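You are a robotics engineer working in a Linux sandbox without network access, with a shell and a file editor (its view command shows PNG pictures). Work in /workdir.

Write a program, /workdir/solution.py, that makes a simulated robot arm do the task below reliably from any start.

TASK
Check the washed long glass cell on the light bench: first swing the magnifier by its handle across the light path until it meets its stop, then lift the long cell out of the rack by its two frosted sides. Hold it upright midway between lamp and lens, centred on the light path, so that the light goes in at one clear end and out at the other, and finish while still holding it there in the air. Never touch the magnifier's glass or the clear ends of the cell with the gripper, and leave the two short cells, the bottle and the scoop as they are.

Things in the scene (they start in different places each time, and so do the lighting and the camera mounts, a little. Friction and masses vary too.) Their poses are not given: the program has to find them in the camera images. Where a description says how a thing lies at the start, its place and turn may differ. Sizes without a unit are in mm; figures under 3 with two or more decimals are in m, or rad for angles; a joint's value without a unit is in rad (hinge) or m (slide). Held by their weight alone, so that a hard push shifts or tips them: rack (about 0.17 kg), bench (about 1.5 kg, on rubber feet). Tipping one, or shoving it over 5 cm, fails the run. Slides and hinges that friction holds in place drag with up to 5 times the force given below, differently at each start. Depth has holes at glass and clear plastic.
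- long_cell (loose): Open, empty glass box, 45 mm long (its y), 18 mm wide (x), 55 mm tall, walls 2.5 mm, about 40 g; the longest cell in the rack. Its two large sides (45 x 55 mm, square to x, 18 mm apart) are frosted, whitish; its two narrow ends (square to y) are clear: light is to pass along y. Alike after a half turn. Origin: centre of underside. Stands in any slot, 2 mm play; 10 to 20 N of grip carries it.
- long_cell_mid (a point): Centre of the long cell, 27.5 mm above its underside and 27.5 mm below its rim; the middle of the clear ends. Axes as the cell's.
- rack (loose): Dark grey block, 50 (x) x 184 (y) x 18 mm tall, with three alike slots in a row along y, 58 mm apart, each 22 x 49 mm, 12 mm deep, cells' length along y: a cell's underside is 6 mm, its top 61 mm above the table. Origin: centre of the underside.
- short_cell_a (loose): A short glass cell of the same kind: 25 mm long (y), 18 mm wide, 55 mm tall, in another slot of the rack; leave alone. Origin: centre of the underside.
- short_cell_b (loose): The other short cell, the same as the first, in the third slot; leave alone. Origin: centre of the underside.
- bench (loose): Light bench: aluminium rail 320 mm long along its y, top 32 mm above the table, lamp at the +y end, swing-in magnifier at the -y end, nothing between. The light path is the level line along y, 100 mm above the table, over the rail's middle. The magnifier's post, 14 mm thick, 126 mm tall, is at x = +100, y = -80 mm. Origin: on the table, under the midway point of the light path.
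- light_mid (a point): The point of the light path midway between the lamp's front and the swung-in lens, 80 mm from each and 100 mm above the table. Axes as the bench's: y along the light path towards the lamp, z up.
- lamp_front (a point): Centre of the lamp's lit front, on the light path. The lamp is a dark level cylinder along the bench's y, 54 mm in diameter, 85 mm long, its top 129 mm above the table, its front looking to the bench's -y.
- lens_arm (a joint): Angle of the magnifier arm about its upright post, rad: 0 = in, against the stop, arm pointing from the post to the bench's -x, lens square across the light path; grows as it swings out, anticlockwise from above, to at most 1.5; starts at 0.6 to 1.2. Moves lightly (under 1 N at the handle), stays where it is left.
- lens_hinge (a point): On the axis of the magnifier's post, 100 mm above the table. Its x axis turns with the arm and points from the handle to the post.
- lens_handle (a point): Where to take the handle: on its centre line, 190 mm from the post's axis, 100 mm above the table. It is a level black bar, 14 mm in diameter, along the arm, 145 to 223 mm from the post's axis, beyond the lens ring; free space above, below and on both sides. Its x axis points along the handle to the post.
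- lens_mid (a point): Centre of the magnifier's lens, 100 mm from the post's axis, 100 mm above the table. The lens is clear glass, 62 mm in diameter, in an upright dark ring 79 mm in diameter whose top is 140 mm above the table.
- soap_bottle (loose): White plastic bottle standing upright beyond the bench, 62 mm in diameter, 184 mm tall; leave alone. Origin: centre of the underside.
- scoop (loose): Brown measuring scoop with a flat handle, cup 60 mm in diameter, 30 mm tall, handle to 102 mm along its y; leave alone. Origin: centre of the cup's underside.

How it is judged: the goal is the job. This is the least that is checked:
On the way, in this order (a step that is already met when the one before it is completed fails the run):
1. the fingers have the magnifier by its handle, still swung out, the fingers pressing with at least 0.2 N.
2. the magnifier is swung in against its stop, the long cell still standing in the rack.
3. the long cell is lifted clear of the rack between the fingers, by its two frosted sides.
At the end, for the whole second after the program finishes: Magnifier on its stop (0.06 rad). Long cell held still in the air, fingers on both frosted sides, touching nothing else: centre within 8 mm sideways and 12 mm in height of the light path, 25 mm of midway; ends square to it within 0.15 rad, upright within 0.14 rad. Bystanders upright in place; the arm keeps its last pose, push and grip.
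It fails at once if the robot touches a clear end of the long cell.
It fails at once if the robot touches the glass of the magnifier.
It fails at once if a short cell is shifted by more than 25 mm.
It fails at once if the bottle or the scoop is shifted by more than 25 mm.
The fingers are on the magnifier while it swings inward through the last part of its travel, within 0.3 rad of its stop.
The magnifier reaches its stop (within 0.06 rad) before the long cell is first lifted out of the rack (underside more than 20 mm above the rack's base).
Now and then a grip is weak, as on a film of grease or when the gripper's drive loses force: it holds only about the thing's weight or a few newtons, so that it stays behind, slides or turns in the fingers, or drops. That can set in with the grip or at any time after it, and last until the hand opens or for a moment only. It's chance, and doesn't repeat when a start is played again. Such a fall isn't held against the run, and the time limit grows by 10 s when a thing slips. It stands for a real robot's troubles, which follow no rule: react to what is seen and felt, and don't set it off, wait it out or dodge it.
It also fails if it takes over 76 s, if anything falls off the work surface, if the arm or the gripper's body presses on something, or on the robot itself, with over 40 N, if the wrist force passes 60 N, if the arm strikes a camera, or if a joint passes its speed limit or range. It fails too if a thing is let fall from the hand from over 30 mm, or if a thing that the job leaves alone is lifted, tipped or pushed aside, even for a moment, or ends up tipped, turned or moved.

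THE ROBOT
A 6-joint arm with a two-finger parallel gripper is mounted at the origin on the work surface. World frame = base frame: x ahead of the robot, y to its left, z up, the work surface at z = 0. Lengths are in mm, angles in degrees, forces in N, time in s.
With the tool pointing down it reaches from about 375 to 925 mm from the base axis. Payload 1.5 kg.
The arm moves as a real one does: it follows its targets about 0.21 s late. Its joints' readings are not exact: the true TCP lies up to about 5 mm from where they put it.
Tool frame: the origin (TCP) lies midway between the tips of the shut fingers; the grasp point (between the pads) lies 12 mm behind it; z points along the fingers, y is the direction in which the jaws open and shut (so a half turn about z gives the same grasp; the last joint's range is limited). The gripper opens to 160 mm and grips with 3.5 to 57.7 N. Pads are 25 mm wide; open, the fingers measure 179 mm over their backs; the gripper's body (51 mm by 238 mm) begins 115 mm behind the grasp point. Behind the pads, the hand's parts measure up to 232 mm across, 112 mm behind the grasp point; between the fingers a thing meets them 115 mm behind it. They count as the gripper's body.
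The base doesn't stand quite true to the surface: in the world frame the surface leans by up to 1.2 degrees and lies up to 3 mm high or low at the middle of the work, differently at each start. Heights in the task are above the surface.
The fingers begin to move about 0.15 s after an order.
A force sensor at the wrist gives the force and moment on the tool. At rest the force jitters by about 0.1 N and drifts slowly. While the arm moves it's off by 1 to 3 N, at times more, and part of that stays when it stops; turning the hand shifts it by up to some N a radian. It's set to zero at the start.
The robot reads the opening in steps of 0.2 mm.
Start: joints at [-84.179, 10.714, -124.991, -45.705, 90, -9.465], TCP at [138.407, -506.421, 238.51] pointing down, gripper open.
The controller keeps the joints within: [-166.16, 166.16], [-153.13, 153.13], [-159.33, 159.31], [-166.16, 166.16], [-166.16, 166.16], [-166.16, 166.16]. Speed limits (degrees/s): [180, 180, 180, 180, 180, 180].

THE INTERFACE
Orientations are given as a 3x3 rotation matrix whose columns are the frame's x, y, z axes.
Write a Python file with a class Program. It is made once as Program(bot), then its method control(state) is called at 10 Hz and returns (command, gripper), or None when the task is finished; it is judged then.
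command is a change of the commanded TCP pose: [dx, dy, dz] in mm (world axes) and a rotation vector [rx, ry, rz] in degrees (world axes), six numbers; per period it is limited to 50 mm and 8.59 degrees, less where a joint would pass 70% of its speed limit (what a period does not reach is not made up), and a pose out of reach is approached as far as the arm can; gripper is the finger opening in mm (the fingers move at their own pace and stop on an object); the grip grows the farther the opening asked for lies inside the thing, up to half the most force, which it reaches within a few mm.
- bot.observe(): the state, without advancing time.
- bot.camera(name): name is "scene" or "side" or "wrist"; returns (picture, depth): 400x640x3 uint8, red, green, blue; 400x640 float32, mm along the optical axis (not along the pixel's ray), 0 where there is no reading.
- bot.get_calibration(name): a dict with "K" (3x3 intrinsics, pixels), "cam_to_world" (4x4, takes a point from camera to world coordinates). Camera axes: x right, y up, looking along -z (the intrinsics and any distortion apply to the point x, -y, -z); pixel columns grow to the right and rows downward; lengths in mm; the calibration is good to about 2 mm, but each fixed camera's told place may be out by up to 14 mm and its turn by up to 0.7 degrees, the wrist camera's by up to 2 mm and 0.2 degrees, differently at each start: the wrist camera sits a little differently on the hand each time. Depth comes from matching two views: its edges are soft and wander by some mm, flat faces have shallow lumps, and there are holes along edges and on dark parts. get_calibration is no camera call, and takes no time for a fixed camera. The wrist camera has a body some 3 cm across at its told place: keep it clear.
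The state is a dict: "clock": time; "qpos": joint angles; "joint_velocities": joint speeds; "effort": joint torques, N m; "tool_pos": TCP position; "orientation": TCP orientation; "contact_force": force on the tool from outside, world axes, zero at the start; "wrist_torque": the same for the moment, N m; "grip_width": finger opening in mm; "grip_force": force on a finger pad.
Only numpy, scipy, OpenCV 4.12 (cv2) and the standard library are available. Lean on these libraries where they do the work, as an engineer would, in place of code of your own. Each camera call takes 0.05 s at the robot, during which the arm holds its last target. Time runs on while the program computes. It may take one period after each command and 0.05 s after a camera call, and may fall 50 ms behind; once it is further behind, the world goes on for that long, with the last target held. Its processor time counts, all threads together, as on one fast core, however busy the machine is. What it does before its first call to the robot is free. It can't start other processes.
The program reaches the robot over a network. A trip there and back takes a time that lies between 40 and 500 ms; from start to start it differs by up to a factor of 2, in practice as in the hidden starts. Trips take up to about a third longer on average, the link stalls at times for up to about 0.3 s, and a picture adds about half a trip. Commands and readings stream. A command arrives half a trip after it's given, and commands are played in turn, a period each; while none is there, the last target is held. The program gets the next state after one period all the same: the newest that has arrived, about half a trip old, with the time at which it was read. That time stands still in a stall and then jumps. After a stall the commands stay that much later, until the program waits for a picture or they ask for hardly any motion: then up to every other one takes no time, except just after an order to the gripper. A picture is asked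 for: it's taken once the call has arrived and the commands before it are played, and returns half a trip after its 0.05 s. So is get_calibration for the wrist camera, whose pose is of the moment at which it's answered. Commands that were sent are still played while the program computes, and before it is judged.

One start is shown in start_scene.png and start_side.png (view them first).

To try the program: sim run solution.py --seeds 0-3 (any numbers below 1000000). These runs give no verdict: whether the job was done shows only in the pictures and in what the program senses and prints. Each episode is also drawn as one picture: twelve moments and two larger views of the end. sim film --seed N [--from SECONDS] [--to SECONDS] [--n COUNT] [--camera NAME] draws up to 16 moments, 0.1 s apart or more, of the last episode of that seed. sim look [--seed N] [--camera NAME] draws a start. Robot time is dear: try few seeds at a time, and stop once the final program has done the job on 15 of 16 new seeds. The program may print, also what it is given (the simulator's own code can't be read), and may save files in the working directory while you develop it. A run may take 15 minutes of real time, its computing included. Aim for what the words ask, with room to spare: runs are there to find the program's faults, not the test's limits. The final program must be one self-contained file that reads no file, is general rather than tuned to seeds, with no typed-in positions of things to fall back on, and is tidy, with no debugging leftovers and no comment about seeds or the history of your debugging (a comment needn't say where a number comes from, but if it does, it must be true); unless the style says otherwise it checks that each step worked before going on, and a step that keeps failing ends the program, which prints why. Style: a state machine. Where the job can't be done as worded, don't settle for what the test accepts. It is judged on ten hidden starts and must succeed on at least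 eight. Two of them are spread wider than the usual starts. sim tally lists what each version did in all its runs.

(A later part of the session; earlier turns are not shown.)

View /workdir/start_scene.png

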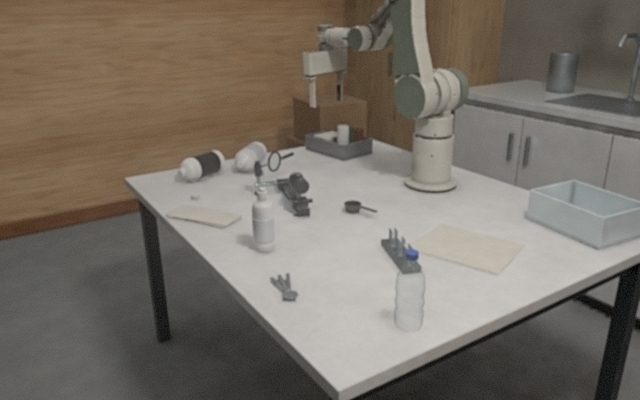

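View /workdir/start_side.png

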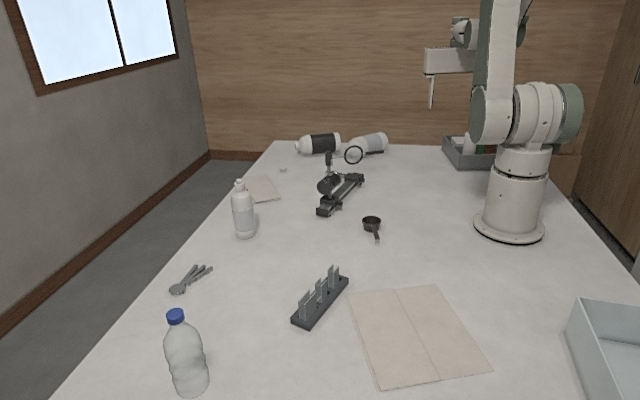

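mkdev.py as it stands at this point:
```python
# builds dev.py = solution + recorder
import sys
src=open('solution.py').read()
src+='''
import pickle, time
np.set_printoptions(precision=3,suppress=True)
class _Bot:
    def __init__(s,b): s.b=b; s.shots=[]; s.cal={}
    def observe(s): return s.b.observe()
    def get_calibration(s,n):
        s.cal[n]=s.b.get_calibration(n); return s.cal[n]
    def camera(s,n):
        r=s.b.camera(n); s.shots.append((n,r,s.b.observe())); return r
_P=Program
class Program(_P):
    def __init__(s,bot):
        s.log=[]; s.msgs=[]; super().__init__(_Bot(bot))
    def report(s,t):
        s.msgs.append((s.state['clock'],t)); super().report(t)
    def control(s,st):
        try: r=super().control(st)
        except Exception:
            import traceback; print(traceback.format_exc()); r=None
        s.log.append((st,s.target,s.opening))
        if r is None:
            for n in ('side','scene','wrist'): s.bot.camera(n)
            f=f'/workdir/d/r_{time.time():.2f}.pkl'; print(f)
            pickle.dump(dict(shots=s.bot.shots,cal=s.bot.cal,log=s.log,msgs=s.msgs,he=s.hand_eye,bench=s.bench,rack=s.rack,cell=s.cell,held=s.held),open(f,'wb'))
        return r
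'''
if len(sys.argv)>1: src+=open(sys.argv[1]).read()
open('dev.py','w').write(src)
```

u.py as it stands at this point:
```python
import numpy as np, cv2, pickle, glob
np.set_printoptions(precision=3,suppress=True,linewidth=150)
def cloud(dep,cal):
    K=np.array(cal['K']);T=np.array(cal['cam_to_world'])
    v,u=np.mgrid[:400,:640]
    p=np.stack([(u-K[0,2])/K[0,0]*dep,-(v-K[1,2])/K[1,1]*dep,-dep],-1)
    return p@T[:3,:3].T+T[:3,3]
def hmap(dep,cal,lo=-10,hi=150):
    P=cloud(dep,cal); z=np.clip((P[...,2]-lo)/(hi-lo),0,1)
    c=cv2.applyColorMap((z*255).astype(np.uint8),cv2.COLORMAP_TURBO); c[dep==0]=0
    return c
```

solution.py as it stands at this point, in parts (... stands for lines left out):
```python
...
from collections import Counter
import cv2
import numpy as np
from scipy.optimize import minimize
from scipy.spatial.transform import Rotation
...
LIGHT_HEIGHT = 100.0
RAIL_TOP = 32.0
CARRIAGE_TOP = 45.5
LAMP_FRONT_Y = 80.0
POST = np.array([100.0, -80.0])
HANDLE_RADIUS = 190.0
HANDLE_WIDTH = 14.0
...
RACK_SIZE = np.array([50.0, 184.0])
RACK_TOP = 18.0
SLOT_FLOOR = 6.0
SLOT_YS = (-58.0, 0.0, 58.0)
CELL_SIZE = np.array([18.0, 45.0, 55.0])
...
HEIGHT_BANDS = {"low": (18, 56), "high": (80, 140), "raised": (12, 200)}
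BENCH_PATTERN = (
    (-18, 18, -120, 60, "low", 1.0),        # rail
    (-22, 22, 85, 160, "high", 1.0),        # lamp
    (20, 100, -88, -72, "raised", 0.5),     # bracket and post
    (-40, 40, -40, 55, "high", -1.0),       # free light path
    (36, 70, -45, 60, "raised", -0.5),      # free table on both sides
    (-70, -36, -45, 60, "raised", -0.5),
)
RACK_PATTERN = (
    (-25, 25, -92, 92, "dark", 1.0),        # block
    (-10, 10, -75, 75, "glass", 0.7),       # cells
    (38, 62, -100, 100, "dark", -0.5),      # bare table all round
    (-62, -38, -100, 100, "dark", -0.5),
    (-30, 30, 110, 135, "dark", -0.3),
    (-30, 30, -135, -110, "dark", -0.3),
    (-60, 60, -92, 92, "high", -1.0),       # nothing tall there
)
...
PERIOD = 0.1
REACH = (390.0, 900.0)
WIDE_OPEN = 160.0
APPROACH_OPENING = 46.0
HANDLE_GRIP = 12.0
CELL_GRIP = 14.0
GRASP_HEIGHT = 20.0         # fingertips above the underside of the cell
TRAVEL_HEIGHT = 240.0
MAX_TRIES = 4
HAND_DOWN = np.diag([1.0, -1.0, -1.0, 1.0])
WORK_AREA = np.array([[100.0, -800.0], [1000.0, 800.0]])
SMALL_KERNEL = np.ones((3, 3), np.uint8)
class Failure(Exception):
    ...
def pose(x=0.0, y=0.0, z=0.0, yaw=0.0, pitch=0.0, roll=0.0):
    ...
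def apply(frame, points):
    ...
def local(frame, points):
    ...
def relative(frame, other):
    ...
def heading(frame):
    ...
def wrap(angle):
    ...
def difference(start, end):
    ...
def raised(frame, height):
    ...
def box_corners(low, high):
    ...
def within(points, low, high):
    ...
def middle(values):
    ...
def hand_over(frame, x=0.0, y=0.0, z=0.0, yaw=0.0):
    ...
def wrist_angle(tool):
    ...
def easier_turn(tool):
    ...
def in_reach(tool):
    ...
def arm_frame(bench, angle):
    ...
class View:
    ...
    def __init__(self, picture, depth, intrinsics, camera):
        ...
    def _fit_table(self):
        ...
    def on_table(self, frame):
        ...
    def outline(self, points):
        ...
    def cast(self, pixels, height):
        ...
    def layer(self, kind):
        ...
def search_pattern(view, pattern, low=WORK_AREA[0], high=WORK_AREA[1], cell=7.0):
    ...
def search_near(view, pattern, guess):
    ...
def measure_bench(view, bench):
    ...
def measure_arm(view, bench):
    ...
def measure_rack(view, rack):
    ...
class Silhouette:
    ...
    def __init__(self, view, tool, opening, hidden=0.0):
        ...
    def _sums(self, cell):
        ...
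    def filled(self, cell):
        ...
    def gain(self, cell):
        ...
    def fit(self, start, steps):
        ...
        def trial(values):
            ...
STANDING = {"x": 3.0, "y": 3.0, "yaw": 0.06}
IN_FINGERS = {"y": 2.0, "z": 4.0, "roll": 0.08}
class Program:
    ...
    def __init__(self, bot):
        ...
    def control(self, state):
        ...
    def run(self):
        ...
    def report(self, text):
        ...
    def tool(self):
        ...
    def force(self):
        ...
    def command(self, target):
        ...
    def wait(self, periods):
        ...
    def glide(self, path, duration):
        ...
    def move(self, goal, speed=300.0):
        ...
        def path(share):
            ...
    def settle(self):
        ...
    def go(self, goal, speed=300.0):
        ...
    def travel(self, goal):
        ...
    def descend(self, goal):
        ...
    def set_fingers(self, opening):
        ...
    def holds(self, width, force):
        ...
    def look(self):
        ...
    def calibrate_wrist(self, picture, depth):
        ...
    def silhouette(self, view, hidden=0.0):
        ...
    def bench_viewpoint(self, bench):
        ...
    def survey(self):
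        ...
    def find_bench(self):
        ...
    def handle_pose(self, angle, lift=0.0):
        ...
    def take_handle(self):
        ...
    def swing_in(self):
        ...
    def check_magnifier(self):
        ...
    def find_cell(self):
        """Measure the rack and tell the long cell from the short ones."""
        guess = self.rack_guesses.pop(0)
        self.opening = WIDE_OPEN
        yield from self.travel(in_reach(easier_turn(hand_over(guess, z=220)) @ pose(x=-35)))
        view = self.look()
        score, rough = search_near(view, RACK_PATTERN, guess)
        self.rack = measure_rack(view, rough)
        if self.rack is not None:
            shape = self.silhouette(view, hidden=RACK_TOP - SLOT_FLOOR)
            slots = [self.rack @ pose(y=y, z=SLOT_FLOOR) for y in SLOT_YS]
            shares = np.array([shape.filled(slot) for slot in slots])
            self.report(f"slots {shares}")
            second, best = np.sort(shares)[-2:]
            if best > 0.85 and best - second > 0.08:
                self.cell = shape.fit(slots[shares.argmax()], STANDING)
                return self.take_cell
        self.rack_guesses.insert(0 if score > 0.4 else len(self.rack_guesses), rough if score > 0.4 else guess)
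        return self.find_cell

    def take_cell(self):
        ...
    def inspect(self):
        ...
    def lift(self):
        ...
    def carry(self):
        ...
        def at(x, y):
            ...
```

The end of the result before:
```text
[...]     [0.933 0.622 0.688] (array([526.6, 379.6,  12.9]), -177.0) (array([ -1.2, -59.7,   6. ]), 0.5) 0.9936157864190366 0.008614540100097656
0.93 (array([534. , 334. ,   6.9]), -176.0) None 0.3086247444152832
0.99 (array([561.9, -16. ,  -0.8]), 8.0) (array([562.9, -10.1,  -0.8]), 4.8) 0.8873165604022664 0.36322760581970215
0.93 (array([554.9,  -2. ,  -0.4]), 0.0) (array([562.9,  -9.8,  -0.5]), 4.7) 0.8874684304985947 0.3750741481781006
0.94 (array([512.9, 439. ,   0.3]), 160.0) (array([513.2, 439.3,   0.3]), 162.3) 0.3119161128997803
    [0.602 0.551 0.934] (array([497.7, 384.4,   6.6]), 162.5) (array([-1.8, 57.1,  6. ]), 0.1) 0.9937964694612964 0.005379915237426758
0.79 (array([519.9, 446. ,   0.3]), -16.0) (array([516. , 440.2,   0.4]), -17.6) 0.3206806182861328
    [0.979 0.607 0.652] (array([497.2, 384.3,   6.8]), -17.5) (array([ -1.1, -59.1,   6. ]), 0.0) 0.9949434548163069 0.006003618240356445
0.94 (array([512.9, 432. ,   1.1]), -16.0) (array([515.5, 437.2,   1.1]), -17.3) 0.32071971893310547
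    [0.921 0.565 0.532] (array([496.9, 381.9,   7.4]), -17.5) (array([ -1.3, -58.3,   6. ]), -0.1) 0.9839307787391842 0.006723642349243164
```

```bash
cd /workdir; python3 - <<'E'
s=open('solution.py').read()
s=s.replace("""            slots = [self.rack @ pose(y=y, z=SLOT_FLOOR) for y in SLOT_YS]
""","""            slots = [shape.fit(self.rack @ pose(y=y, z=SLOT_FLOOR), STANDING) for y in SLOT_YS]
""").replace("self.cell = shape.fit(slots[shares.argmax()], STANDING)","self.cell = slots[shares.argmax()]")
open('solution.py','w').write(s)
E
python3 mkdev.py; sim run dev.py --seeds 0-1
```

```text
seed 0: ran (36.17 s, 1.97 s of it while the program computed)
  peaks (forces smoothed over 0.04 s; joint_speed as a share of its limit): {'wrist_N': 7.38, 'joint_speed': 0.45}
  printed:
      0.0 s  survey
      1.8 s  find_bench
      6.1 s  take_handle
      8.2 s  arm 0.674 0.678
     10.7 s  swing_in
     17.4 s  check_magnifier
     19.8 s  arm -0.000 bench moved [0.983 3.091 0.075] -0.0145
     19.8 s  find_cell
     22.3 s  slots [0.632 0.528 0.997]
     22.3 s  take_cell
     25.3 s  cell [ 1.038 -2.817  0.   ] -0.022 0.9461332779522857 in rack [ 0.672 54.18   6.   ] -0.011
     27.9 s  lift
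     29.7 s  held [-0.     6.488 15.451] [0.329 0.    0.   ] 0.996 0.923 28.84235590696335 17.807999999999996
     29.7 s  carry
     32.9 s  held [-0.     0.184  0.04 ] [-0.01  0.    0.  ] 0.988 0.998 28.84243816137314 17.807999999999996
     34.2 s  held [-0.     0.265  0.002] [-0.006 -0.    -0.   ] 0.988 0.998 28.842627704143524 17.807999999999996
     34.2 s  done: the long cell is held in the light path
    /workdir/d/r_1799223427.29.pkl
seed 1: ran (37.53 s, 1.93 s of it while the program computed)
  peaks (forces smoothed over 0.04 s; joint_speed as a share of its limit): {'wrist_N': 8.49, 'joint_speed': 0.52}
  printed:
      0.0 s  survey
      1.8 s  find_bench
      6.2 s  take_handle
      8.4 s  arm 0.881 0.891
     10.9 s  swing_in
     18.1 s  check_magnifier
     20.5 s  arm -0.004 bench moved [0.538 1.681 0.092] -0.0096
     20.5 s  find_cell
     22.9 s  slots [0.624 0.559 0.998]
     22.9 s  take_cell
     25.7 s  cell [-0.788  2.043  0.   ] -0.003 0.9870392451656385 in rack [-2.374 59.356  6.   ] -0.010
     28.1 s  lift
     29.6 s  held [ 0.    -0.095  1.362] [-0.005  0.    -0.   ] 0.994 0.998 28.815781474113464 17.807999999999996
     29.6 s  carry
     34.4 s  held [0.    0.012 1.028] [-0.008 -0.    -0.   ] 0.994 0.998 28.815945982933044 17.807999999999996
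     35.7 s  held [0.    0.012 1.028] [-0.008 -0.    -0.   ] 0.994 0.998 28.81566345691681 17.807999999999996
     35.7 s  done: the long cell is held in the light path
    /workdir/d/r_1799223427.68.pkl
seed 0 drawn, picture: /workdir/pics/film_8_0.png
seed 1 drawn, picture: /workdir/pics/film_8_1.png
2 run
```

View /workdir/pics/film_8_0.png

```bash
cd /workdir; cat > v.py <<'E'
from u import *
import sys, solution as S
def T_(st):
    T=np.eye(4);T[:3,:3]=st['orientation'];T[:3,3]=st['tool_pos'];return T
def load(f): return pickle.load(open(f,'rb'))
def view(D,i):
    n,r,st=D['shots'][i]
    if n=='wrist': return S.View(*r,D['cal'][n]['K'],T_(st)@D['he'])
    return S.View(*r,D['cal'][n]['K'],D['cal'][n]['cam_to_world'])
def sheet(D,idx,out='m.png'):
    rows=[]
    for i in idx:
        n,(im,dep),st=D['shots'][i];v=view(D,i)
        a=im[...,::-1].copy();cv2.putText(a,f"{i} t={st['clock']:.1f}",(5,20),0,.6,(0,255,255))
        rows.append(np.hstack([a,hmap(dep,dict(K=v.intrinsics,cam_to_world=v.camera))]))
    cv2.imwrite(out,np.vstack(rows))
if __name__=='__main__':
    D=load(sys.argv[1]);print([(i,s[0],round(s[2]['clock'],1)) for i,s in enumerate(D['shots'])]);sheet(D,map(int,sys.argv[2:]))
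E
python3 v.py d/r_1799223427.29.pkl 3 4 6 7 9
python3 - <<'E'
from v import *
for f in sorted(glob.glob('d/r_*')):
  D=load(f)
  for st,tg,op in D['log']:
    if 9.5<st['clock']<18.2 or 27<st['clock']<28.3:
      A=S.local(S.arm_frame(D['bench'],0),st['tool_pos']);an=np.arctan2(-A[1],-A[0]);F=S.arm_frame(D['bench'],an)[:3,:3].T@st['contact_force']
      print(f"{st['clock']:.2f} {an:.3f} r={np.hypot(*A[:2]):.1f} {op} w={st['grip_width']:.1f} g={st['grip_force']:.1f}",F.round(1))
E
```

View /workdir/m.png

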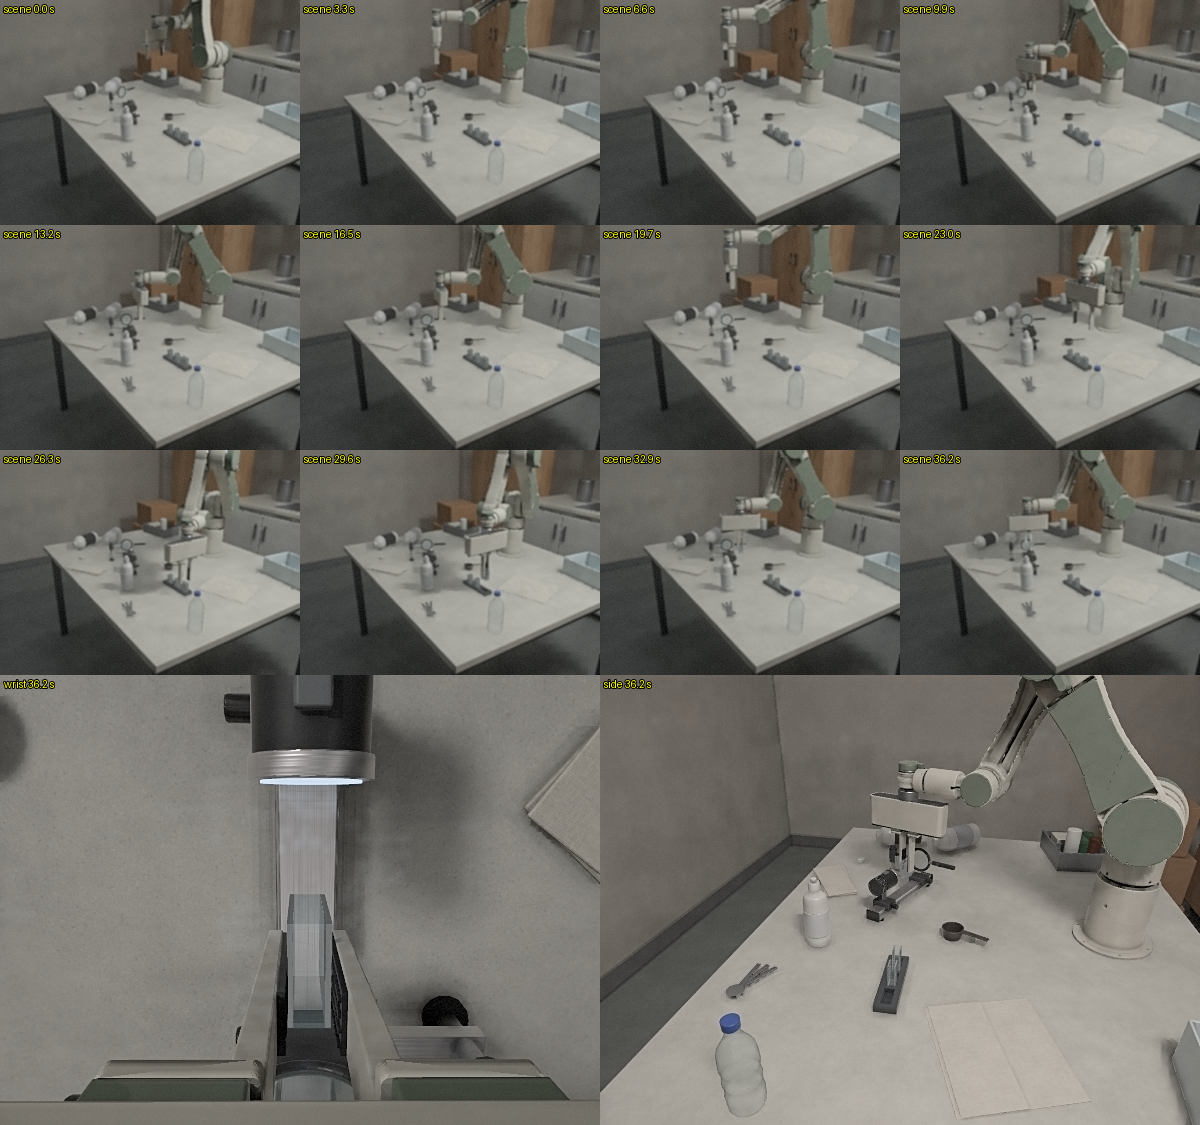

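```text
[(0, 'side', 0.1), (1, 'scene', 1.0), (2, 'wrist', 6.1), (3, 'wrist', 8.2), (4, 'wrist', 19.8), (5, 'wrist', 22.3), (6, 'wrist', 25.3), (7, 'wrist', 29.7), (8, 'wrist', 32.9), (9, 'wrist', 34.2), (10, 'side', 34.4), (11, 'scene', 34.6), (12, 'wrist', 34.8)]
9.61 0.699 r=191.5 46.0 w=46.0 g=0.0 [-9.1 -3.2  0.1]
9.71 0.700 r=191.3 46.0 w=46.0 g=0.0 [-9.8 -2.9 -0.5]
9.81 0.702 r=190.8 46.0 w=46.0 g=0.0 [-9.7 -3.   0.1]
9.91 0.703 r=190.6 12.0 w=46.0 g=0.0 [-9.6 -2.9  0.1]
10.01 0.702 r=190.7 12.0 w=46.0 g=0.0 [-9.7 -2.8  0.1]
10.11 0.701 r=190.7 12.0 w=46.0 g=0.0 [-9.7 -2.8  0.2]
10.21 0.701 r=190.8 12.0 w=40.4 g=0.0 [-9.7 -2.8  0.1]
10.31 0.701 r=190.8 12.0 w=22.4 g=0.0 [-9.7 -3.   0.1]
10.41 0.701 r=190.8 12.0 w=13.5 g=25.2 [-9.6 -3.2 -0.2]
10.51 0.701 r=190.8 12.0 w=13.4 g=28.8 [-9.4 -3.4 -0. ]
10.61 0.701 r=190.8 12.0 w=13.4 g=28.8 [-9.6 -3.3  0. ]
10.71 0.701 r=190.8 12.0 w=13.4 g=28.8 [-9.5 -3.3  0.1]
10.81 0.701 r=190.8 12.0 w=13.4 g=28.8 [-9.6 -3.2  0.3]
10.91 0.701 r=190.8 12.0 w=13.4 g=28.8 [-9.2 -3.7  0.1]
11.00 0.699 r=190.8 12.0 w=13.4 g=28.8 [-9.2 -4.   0.4]
11.11 0.689 r=190.8 12.0 w=13.4 g=28.8 [-10.   -4.3   2.5]
11.21 0.667 r=190.8 12.0 w=13.4 g=28.8 [-9.7 -3.5  2.2]
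11.31 0.635 r=190.7 12.0 w=13.4 g=28.8 [-9.7 -4.6  2.5]
11.41 0.595 r=190.7 12.0 w=13.4 g=28.8 [-9.3 -5.1  1.6]
11.51 0.548 r=190.6 12.0 w=13.4 g=28.8 [-9.3 -4.4  1.6]
11.61 0.495 r=190.5 12.0 w=13.4 g=28.8 [-9.7 -4.7  2.6]
11.71 0.438 r=190.4 12.0 w=13.4 g=28.8 [-9.2 -4.8  2.8]
11.81 0.380 r=190.2 12.0 w=13.4 g=28.8 [-9.1 -4.9  2.7]
11.91 0.322 r=190.1 12.0 w=13.4 g=28.8 [-7.7 -4.7  2.8]
12.01 0.265 r=190.0 12.0 w=13.4 g=28.8 [-7.9 -5.1  1.6]
12.11 0.213 r=189.9 12.0 w=13.4 g=28.8 [-7.1 -4.8  1.9]
12.21 0.166 r=189.9 12.0 w=13.4 g=28.8 [-6.3 -5.1  1.7]
12.31 0.126 r=189.8 12.0 w=13.4 g=28.8 [-5.5 -4.7  0.8]
12.41 0.096 r=189.7 12.0 w=13.4 g=28.8 [-5.4 -4.4 -0. ]
12.51 0.077 r=189.7 12.0 w=13.4 g=28.8 [-4.5 -4.1 -0.5]
12.61 0.069 r=189.7 12.0 w=13.4 g=28.8 [-4.2 -4.4 -0.3]
12.71 0.066 r=189.7 12.0 w=13.4 g=28.8 [-3.9 -4.6 -0.4]
12.81 0.065 r=189.7 12.0 w=13.4 g=28.8 [-3.7 -4.2 -0.6]
12.91 0.064 r=189.7 12.0 w=13.4 g=28.8 [-3.4 -4.5 -0.8]
13.01 0.064 r=189.7 12.0 w=13.4 g=28.8 [-3.1 -4.6 -0.9]
13.11 0.063 r=189.7 12.0 w=13.4 g=28.8 [-3.  -4.5 -1.1]
13.21 0.062 r=189.7 12.0 w=13.4 g=28.8 [-2.8 -4.6 -1.1]
13.31 0.060 r=189.7 12.0 w=13.4 g=28.8 [-2.7 -4.7 -1.4]
13.41 0.057 r=189.7 12.0 w=13.4 g=28.8 [-2.6 -4.7 -1.4]
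13.51 0.054 r=189.7 12.0 w=13.4 g=28.8 [-2.7 -4.6 -1.4]
13.61 0.051 r=189.7 12.0 w=13.4 g=28.8 [-2.4 -4.6 -1.6]
13.71 0.048 r=189.7 12.0 w=13.4 g=28.8 [-2.3 -4.8 -1.6]
13.81 0.045 r=189.7 12.0 w=13.4 g=28.8 [-2.5 -4.8 -1.2]
13.91 0.042 r=189.7 12.0 w=13.4 g=28.8 [-2.3 -4.7 -1.2]
14.01 0.039 r=189.7 12.0 w=13.4 g=28.8 [-2.4 -4.6 -1.1]
14.11 0.036 r=189.7 12.0 w=13.4 g=28.8 [-2.2 -4.5 -1.1]
14.21 0.033 r=189.7 12.0 w=13.4 g=28.8 [-2.1 -4.6 -1.1]
14.31 0.030 r=189.7 12.0 w=13.4 g=28.8 [-2.2 -4.5 -1.2]
14.41 0.027 r=189.7 12.0 w=13.4 g=28.8 [-1.9 -4.7 -1.3]
14.51 0.025 r=189.7 12.0 w=13.4 g=28.8 [-2.2 -4.8 -0.8]
14.60 0.024 r=189.9 12.0 w=13.4 g=28.9 [-2.9 -5.6 -0.5]
14.71 0.023 r=190.0 12.0 w=13.4 g=28.9 [-3.9 -6.7  0.2]
14.81 0.022 r=190.1 12.0 w=13.4 g=28.9 [-4.9 -7.4  1.2]
14.91 0.020 r=190.2 12.0 w=13.4 g=28.9 [-6.4 -8.7  2.3]
15.01 0.017 r=190.3 12.0 w=13.4 g=28.9 [-7.5 -9.1  3.4]
15.11 0.014 r=190.4 12.0 w=13.4 g=28.9 [-7.8 -9.   3.8]
15.21 0.011 r=190.4 12.0 w=13.4 g=28.9 [-8.  -9.2  4. ]
15.31 0.008 r=190.4 12.0 w=13.4 g=29.0 [-8.1 -9.2  4. ]
15.41 0.005 r=190.4 12.0 w=13.4 g=29.0 [-7.9 -9.2  4.3]
15.51 0.003 r=190.5 12.0 w=13.4 g=29.0 [-8.  -9.1  4.2]
15.61 0.002 r=190.5 12.0 w=13.4 g=29.0 [-8.  -9.1  4.2]
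15.71 0.002 r=190.5 12.0 w=13.4 g=29.0 [-8.  -9.   4.3]
15.81 0.002 r=190.5 12.0 w=13.4 g=29.0 [-7.9 -9.2  4.2]
15.91 0.002 r=190.5 12.0 w=13.4 g=29.0 [-8.  -9.   4.1]
16.01 0.002 r=190.5 12.0 w=13.4 g=29.0 [-8.  -9.   4.2]
16.11 0.002 r=190.5 12.0 w=13.4 g=29.0 [-8.  -9.1  4.1]
16.21 0.002 r=190.5 12.0 w=13.4 g=29.0 [-8.  -9.1  4.1]
16.31 0.002 r=190.5 12.0 w=13.4 g=29.0 [-8.  -9.2  4.2]
16.40 0.002 r=190.5 12.0 w=13.4 g=29.0 [-8.  -9.1  4.2]
16.51 0.002 r=190.5 12.0 w=13.4 g=29.0 [-8.  -9.   4.1]
16.61 0.002 r=190.5 12.0 w=13.4 g=29.0 [-8.  -9.   4.1]
16.71 0.002 r=190.5 12.0 w=13.4 g=29.0 [-7.9 -9.   4.2]
16.81 0.002 r=190.5 46.0 w=13.4 g=29.0 [-8.1 -9.   4.2]
16.91 0.002 r=190.5 46.0 w=13.4 g=29.0 [-7.9 -9.   4.2]
17.01 0.002 r=190.5 46.0 w=13.4 g=29.0 [-8.  -9.   4.2]
17.11 -0.001 r=190.3 46.0 w=14.8 g=1.7 [-6.  -7.9  2.6]
17.21 -0.016 r=190.5 46.0 w=30.5 g=0.0 [-5.4 -3.1 -0.3]
17.31 -0.013 r=190.4 46.0 w=43.7 g=0.0 [-5.4 -3.8 -0.1]
17.41 -0.011 r=190.3 46.0 w=45.8 g=0.0 [-4.8 -4.   0. ]
17.51 -0.011 r=190.5 46.0 w=46.0 g=0.0 [-5.  -4.  -0.4]
17.60 -0.010 r=190.3 46.0 w=46.0 g=0.0 [-5.  -3.8 -0.3]
17.71 -0.009 r=190.7 46.0 w=46.0 g=0.0 [-5.4 -4.  -0.8]
17.81 -0.010 r=191.5 46.0 w=46.0 g=0.0 [-5.2 -4.  -1.2]
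17.91 -0.010 r=191.1 46.0 w=46.0 g=0.0 [-5.1 -3.1 -1.1]
18.01 -0.011 r=190.5 160.0 w=46.0 g=0.0 [-5.5 -3.4 -0.8]
18.10 -0.012 r=189.7 160.0 w=46.0 g=0.0 [-5.3 -4.1  0.3]
27.14 -1.018 r=608.1 14.0 w=46.0 g=0.0 [12.  -6.5 -0. ]
27.24 -1.018 r=608.1 14.0 w=46.0 g=0.0 [11.7 -6.5  0.1]
27.33 -1.018 r=608.1 14.0 w=46.0 g=0.0 [11.8 -6.5 -0.1]
27.44 -1.017 r=608.1 14.0 w=45.2 g=0.0 [11.8 -6.6  0.1]
27.54 -1.017 r=608.1 14.0 w=30.4 g=0.0 [11.9 -6.5  0.1]
27.64 -1.017 r=608.1 14.0 w=17.8 g=28.8 [11.7 -6.5  0.1]
27.74 -1.017 r=608.1 14.0 w=17.8 g=28.8 [11.8 -6.5  0.1]
27.84 -1.017 r=608.1 14.0 w=17.8 g=28.8 [11.8 -6.5  0.2]
27.94 -1.017 r=608.1 14.0 w=17.8 g=28.8 [11.9 -6.6  0.3]
28.04 -1.017 r=608.1 14.0 w=17.8 g=28.8 [11.9 -6.6  0.4]
28.14 -1.017 r=608.1 14.0 w=17.8 g=28.8 [11.8 -6.6  0.4]
28.24 -1.017 r=608.1 14.0 w=17.8 g=28.8 [11.8 -6.4 -0.4]
9.60 0.908 r=190.3 46.0 w=46.0 g=0.0 [6.2 6.4 0.5]
9.70 0.903 r=190.5 46.0 w=46.0 g=0.0 [ 5.9  5.6 -0.1]
9.80 0.900 r=190.5 46.0 w=46.0 g=0.0 [ 5.5  5.9 -0. ]
9.90 0.902 r=190.5 46.0 w=46.0 g=0.0 [ 5.7  6.  -0.4]
10.00 0.906 r=190.4 46.0 w=46.0 g=0.0 [ 5.9  5.9 -0.1]
10.10 0.906 r=190.4 12.0 w=46.0 g=0.0 [ 5.9  6.  -0.1]
10.20 0.905 r=190.4 12.0 w=46.0 g=0.0 [5.8 5.9 0.1]
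10.30 0.905 r=190.4 12.0 w=46.0 g=0.0 [ 5.8  5.8 -0. ]
10.40 0.904 r=190.4 12.0 w=37.8 g=0.0 [5.9 6.  0. ]
10.50 0.904 r=190.4 12.0 w=19.4 g=0.0 [5.8 5.9 0. ]
10.60 0.904 r=190.4 12.0 w=13.4 g=28.9 [ 5.9  5.1 -0.4]
10.70 0.904 r=190.4 12.0 w=13.4 g=28.8 [ 5.8  5.2 -0.2]
10.80 0.904 r=190.5 12.0 w=13.4 g=28.8 [ 5.8  5.3 -0.2]
10.90 0.904 r=190.5 12.0 w=13.4 g=28.8 [ 5.8  5.2 -0.1]
11.00 0.904 r=190.5 12.0 w=13.4 g=28.8 [ 5.8  5.3 -0.1]
11.10 0.904 r=190.5 12.0 w=13.4 g=28.8 [ 5.9  4.7 -0.1]
11.20 0.903 r=190.5 12.0 w=13.4 g=28.8 [5.9 4.8 1.6]
11.30 0.894 r=190.5 12.0 w=13.4 g=28.8 [6.1 5.1 2.5]
11.40 0.876 r=190.5 12.0 w=13.4 g=28.8 [6.7 4.5 1.9]
11.50 0.850 r=190.4 12.0 w=13.4 g=28.8 [6.8 4.7 1.8]
11.60 0.818 r=190.4 12.0 w=13.4 g=28.8 [6.3 5.3 1.5]
11.70 0.779 r=190.3 12.0 w=13.4 g=28.8 [6.1 5.1 0.7]
11.80 0.736 r=190.3 12.0 w=13.4 g=28.8 [6.6 5.  1.2]
11.90 0.687 r=190.2 12.0 w=13.4 g=28.8 [6.  5.4 1.7]
12.00 0.635 r=190.2 12.0 w=13.4 g=28.8 [5.8 4.1 0.2]
12.10 0.581 r=190.1 12.0 w=13.4 g=28.8 [ 6.5  5.1 -0.7]
12.20 0.524 r=190.1 12.0 w=13.4 g=28.8 [5.3 5.6 0.6]
12.30 0.467 r=190.0 12.0 w=13.4 g=28.8 [5.2 4.9 0.2]
12.40 0.410 r=190.0 12.0 w=13.4 g=28.8 [4.7 4.8 0.1]
12.50 0.355 r=189.9 12.0 w=13.4 g=28.9 [4.  5.6 0.1]
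12.60 0.301 r=189.9 12.0 w=13.4 g=28.9 [ 4.3  5.7 -0.6]
12.70 0.251 r=189.8 12.0 w=13.4 g=28.9 [ 3.7  5.2 -0.1]
12.80 0.204 r=189.8 12.0 w=13.4 g=28.9 [ 4.1  5.  -1.4]
12.90 0.162 r=189.8 12.0 w=13.4 g=28.9 [ 5.1  5.1 -1.6]
13.00 0.127 r=189.7 12.0 w=13.4 g=28.9 [ 3.9  4.6 -1.5]
13.10 0.098 r=189.7 12.0 w=13.4 g=28.8 [ 4.   5.6 -2.2]
13.20 0.077 r=189.7 12.0 w=13.4 g=28.8 [ 4.   5.2 -2. ]
13.30 0.065 r=189.7 12.0 w=13.4 g=28.8 [ 3.9  5.4 -1.4]
13.40 0.060 r=189.7 12.0 w=13.4 g=28.9 [ 3.3  5.  -0.7]
13.50 0.057 r=189.7 12.0 w=13.4 g=28.9 [ 3.   5.1 -0.3]
13.60 0.056 r=189.7 12.0 w=13.4 g=28.9 [ 3.   5.  -0.2]
13.70 0.056 r=189.7 12.0 w=13.4 g=28.9 [ 2.8  5.  -0.1]
13.80 0.055 r=189.7 12.0 w=13.4 g=28.8 [2.8 4.9 0.2]
13.90 0.055 r=189.7 12.0 w=13.4 g=28.8 [2.7 4.9 0.3]
14.00 0.053 r=189.7 12.0 w=13.4 g=28.8 [2.5 4.8 0.7]
14.10 0.051 r=189.7 12.0 w=13.4 g=28.8 [2.2 5.  1.3]
14.20 0.048 r=189.7 12.0 w=13.4 g=28.8 [2.  4.9 2. ]
14.30 0.045 r=189.7 12.0 w=13.4 g=28.8 [1.6 4.9 2.5]
14.40 0.042 r=189.7 12.0 w=13.4 g=28.8 [1.2 4.9 3.2]
14.50 0.039 r=189.7 12.0 w=13.4 g=28.8 [0.8 5.1 3.5]
14.60 0.036 r=189.7 12.0 w=13.4 g=28.8 [0.7 5.  4.3]
14.70 0.033 r=189.7 12.0 w=13.4 g=28.8 [0.5 4.9 5.1]
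14.80 0.030 r=189.7 12.0 w=13.4 g=28.8 [0.1 4.8 5.7]
14.90 0.027 r=189.7 12.0 w=13.4 g=28.8 [-0.1  4.9  6.2]
15.00 0.024 r=189.7 12.0 w=13.4 g=28.8 [-0.1  4.7  6.4]
15.10 0.021 r=189.7 12.0 w=13.4 g=28.8 [-0.3  4.5  6.3]
15.20 0.018 r=189.7 12.0 w=13.4 g=28.8 [-0.3  4.6  6. ]
15.30 0.015 r=189.7 12.0 w=13.4 g=28.8 [-0.4  4.9  6. ]
15.40 0.013 r=189.7 12.0 w=13.4 g=28.8 [0.3 4.2 5.6]
15.50 0.013 r=189.7 12.0 w=13.4 g=28.9 [0.8 2.5 4.2]
15.53 0.013 r=189.7 12.0 w=13.4 g=28.9 [1.  2.1 3.8]
15.70 0.011 r=189.8 12.0 w=13.4 g=28.9 [ 1.1 -0.1  2.9]
15.80 0.008 r=190.0 12.0 w=13.4 g=28.9 [ 0.7 -0.2  3.2]
15.90 0.006 r=190.1 12.0 w=13.4 g=28.9 [ 0.1 -0.4  3.6]
16.00 0.003 r=190.2 12.0 w=13.4 g=28.9 [-0.4 -0.7  4.2]
16.10 0.001 r=190.3 12.0 w=13.4 g=29.0 [-0.9 -0.8  4.6]
16.20 -0.002 r=190.3 12.0 w=13.4 g=29.0 [-1.3 -0.6  4.9]
16.30 -0.003 r=190.4 12.0 w=13.4 g=29.0 [-1.2 -0.6  5. ]
16.40 -0.004 r=190.4 12.0 w=13.4 g=29.0 [-1.1 -0.8  5. ]
16.50 -0.004 r=190.4 12.0 w=13.4 g=29.0 [-1.2 -0.8  5.1]
16.60 -0.004 r=190.4 12.0 w=13.4 g=29.0 [-1.2 -0.8  5. ]
16.70 -0.004 r=190.4 12.0 w=13.4 g=29.0 [-1.3 -0.8  5. ]
16.80 -0.004 r=190.4 12.0 w=13.4 g=29.0 [-1.2 -0.8  5. ]
16.90 -0.004 r=190.4 12.0 w=13.4 g=29.0 [-1.2 -0.8  5. ]
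17.00 -0.004 r=190.4 12.0 w=13.4 g=29.0 [-1.2 -0.7  5.1]
17.10 -0.004 r=190.4 12.0 w=13.4 g=29.0 [-1.2 -0.7  5. ]
17.20 -0.004 r=190.4 12.0 w=13.4 g=29.0 [-1.2 -0.8  5. ]
17.30 -0.004 r=190.4 12.0 w=13.4 g=29.0 [-1.3 -0.7  5. ]
17.40 -0.004 r=190.4 12.0 w=13.4 g=29.0 [-1.2 -0.8  5.1]
17.50 -0.004 r=190.4 12.0 w=13.4 g=29.0 [-1.2 -0.8  5. ]
17.60 -0.004 r=190.4 46.0 w=13.4 g=29.0 [-1.2 -0.8  5.1]
17.70 -0.004 r=190.4 46.0 w=13.4 g=29.0 [-1.2 -0.7  5. ]
17.80 -0.004 r=190.4 46.0 w=13.4 g=29.0 [-1.3 -0.8  5. ]
17.90 -0.022 r=189.8 46.0 w=21.6 g=0.0 [ 2.6  6.8 -0.1]
18.00 -0.025 r=190.0 46.0 w=39.6 g=0.0 [1.8 5.  0.4]
18.10 -0.027 r=190.2 46.0 w=45.2 g=0.0 [ 1.6  5.6 -0.2]
27.06 -1.288 r=494.4 46.0 w=46.0 g=0.0 [-9.2  0.3 -0.2]
27.16 -1.289 r=494.4 46.0 w=46.0 g=0.0 [-8.6  0.3 -0.1]
27.25 -1.290 r=494.5 14.0 w=46.0 g=0.0 [-8.7  0.1  0.2]
27.36 -1.290 r=494.5 14.0 w=46.0 g=0.0 [-8.6  0.1  0. ]
27.46 -1.290 r=494.5 14.0 w=46.0 g=0.0 [-8.7  0.1 -0.1]
27.56 -1.290 r=494.5 14.0 w=37.8 g=0.0 [-8.6  0.2 -0. ]
27.66 -1.290 r=494.5 14.0 w=19.9 g=0.0 [-8.6  0.  -0.1]
27.76 -1.290 r=494.5 14.0 w=17.8 g=28.8 [-8.6 -0.1  0.6]
27.86 -1.290 r=494.5 14.0 w=17.8 g=28.8 [-8.6 -0.1  0.8]
27.96 -1.290 r=494.5 14.0 w=17.8 g=28.8 [-8.7 -0.1  1.1]
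28.06 -1.290 r=494.5 14.0 w=17.8 g=28.8 [-8.7 -0.2  1.3]
28.16 -1.290 r=494.5 14.0 w=17.8 g=28.8 [-8.6 -0.2  1.4]
28.26 -1.290 r=494.5 14.0 w=17.8 g=28.8 [-8.7 -0.3  1.5]
```

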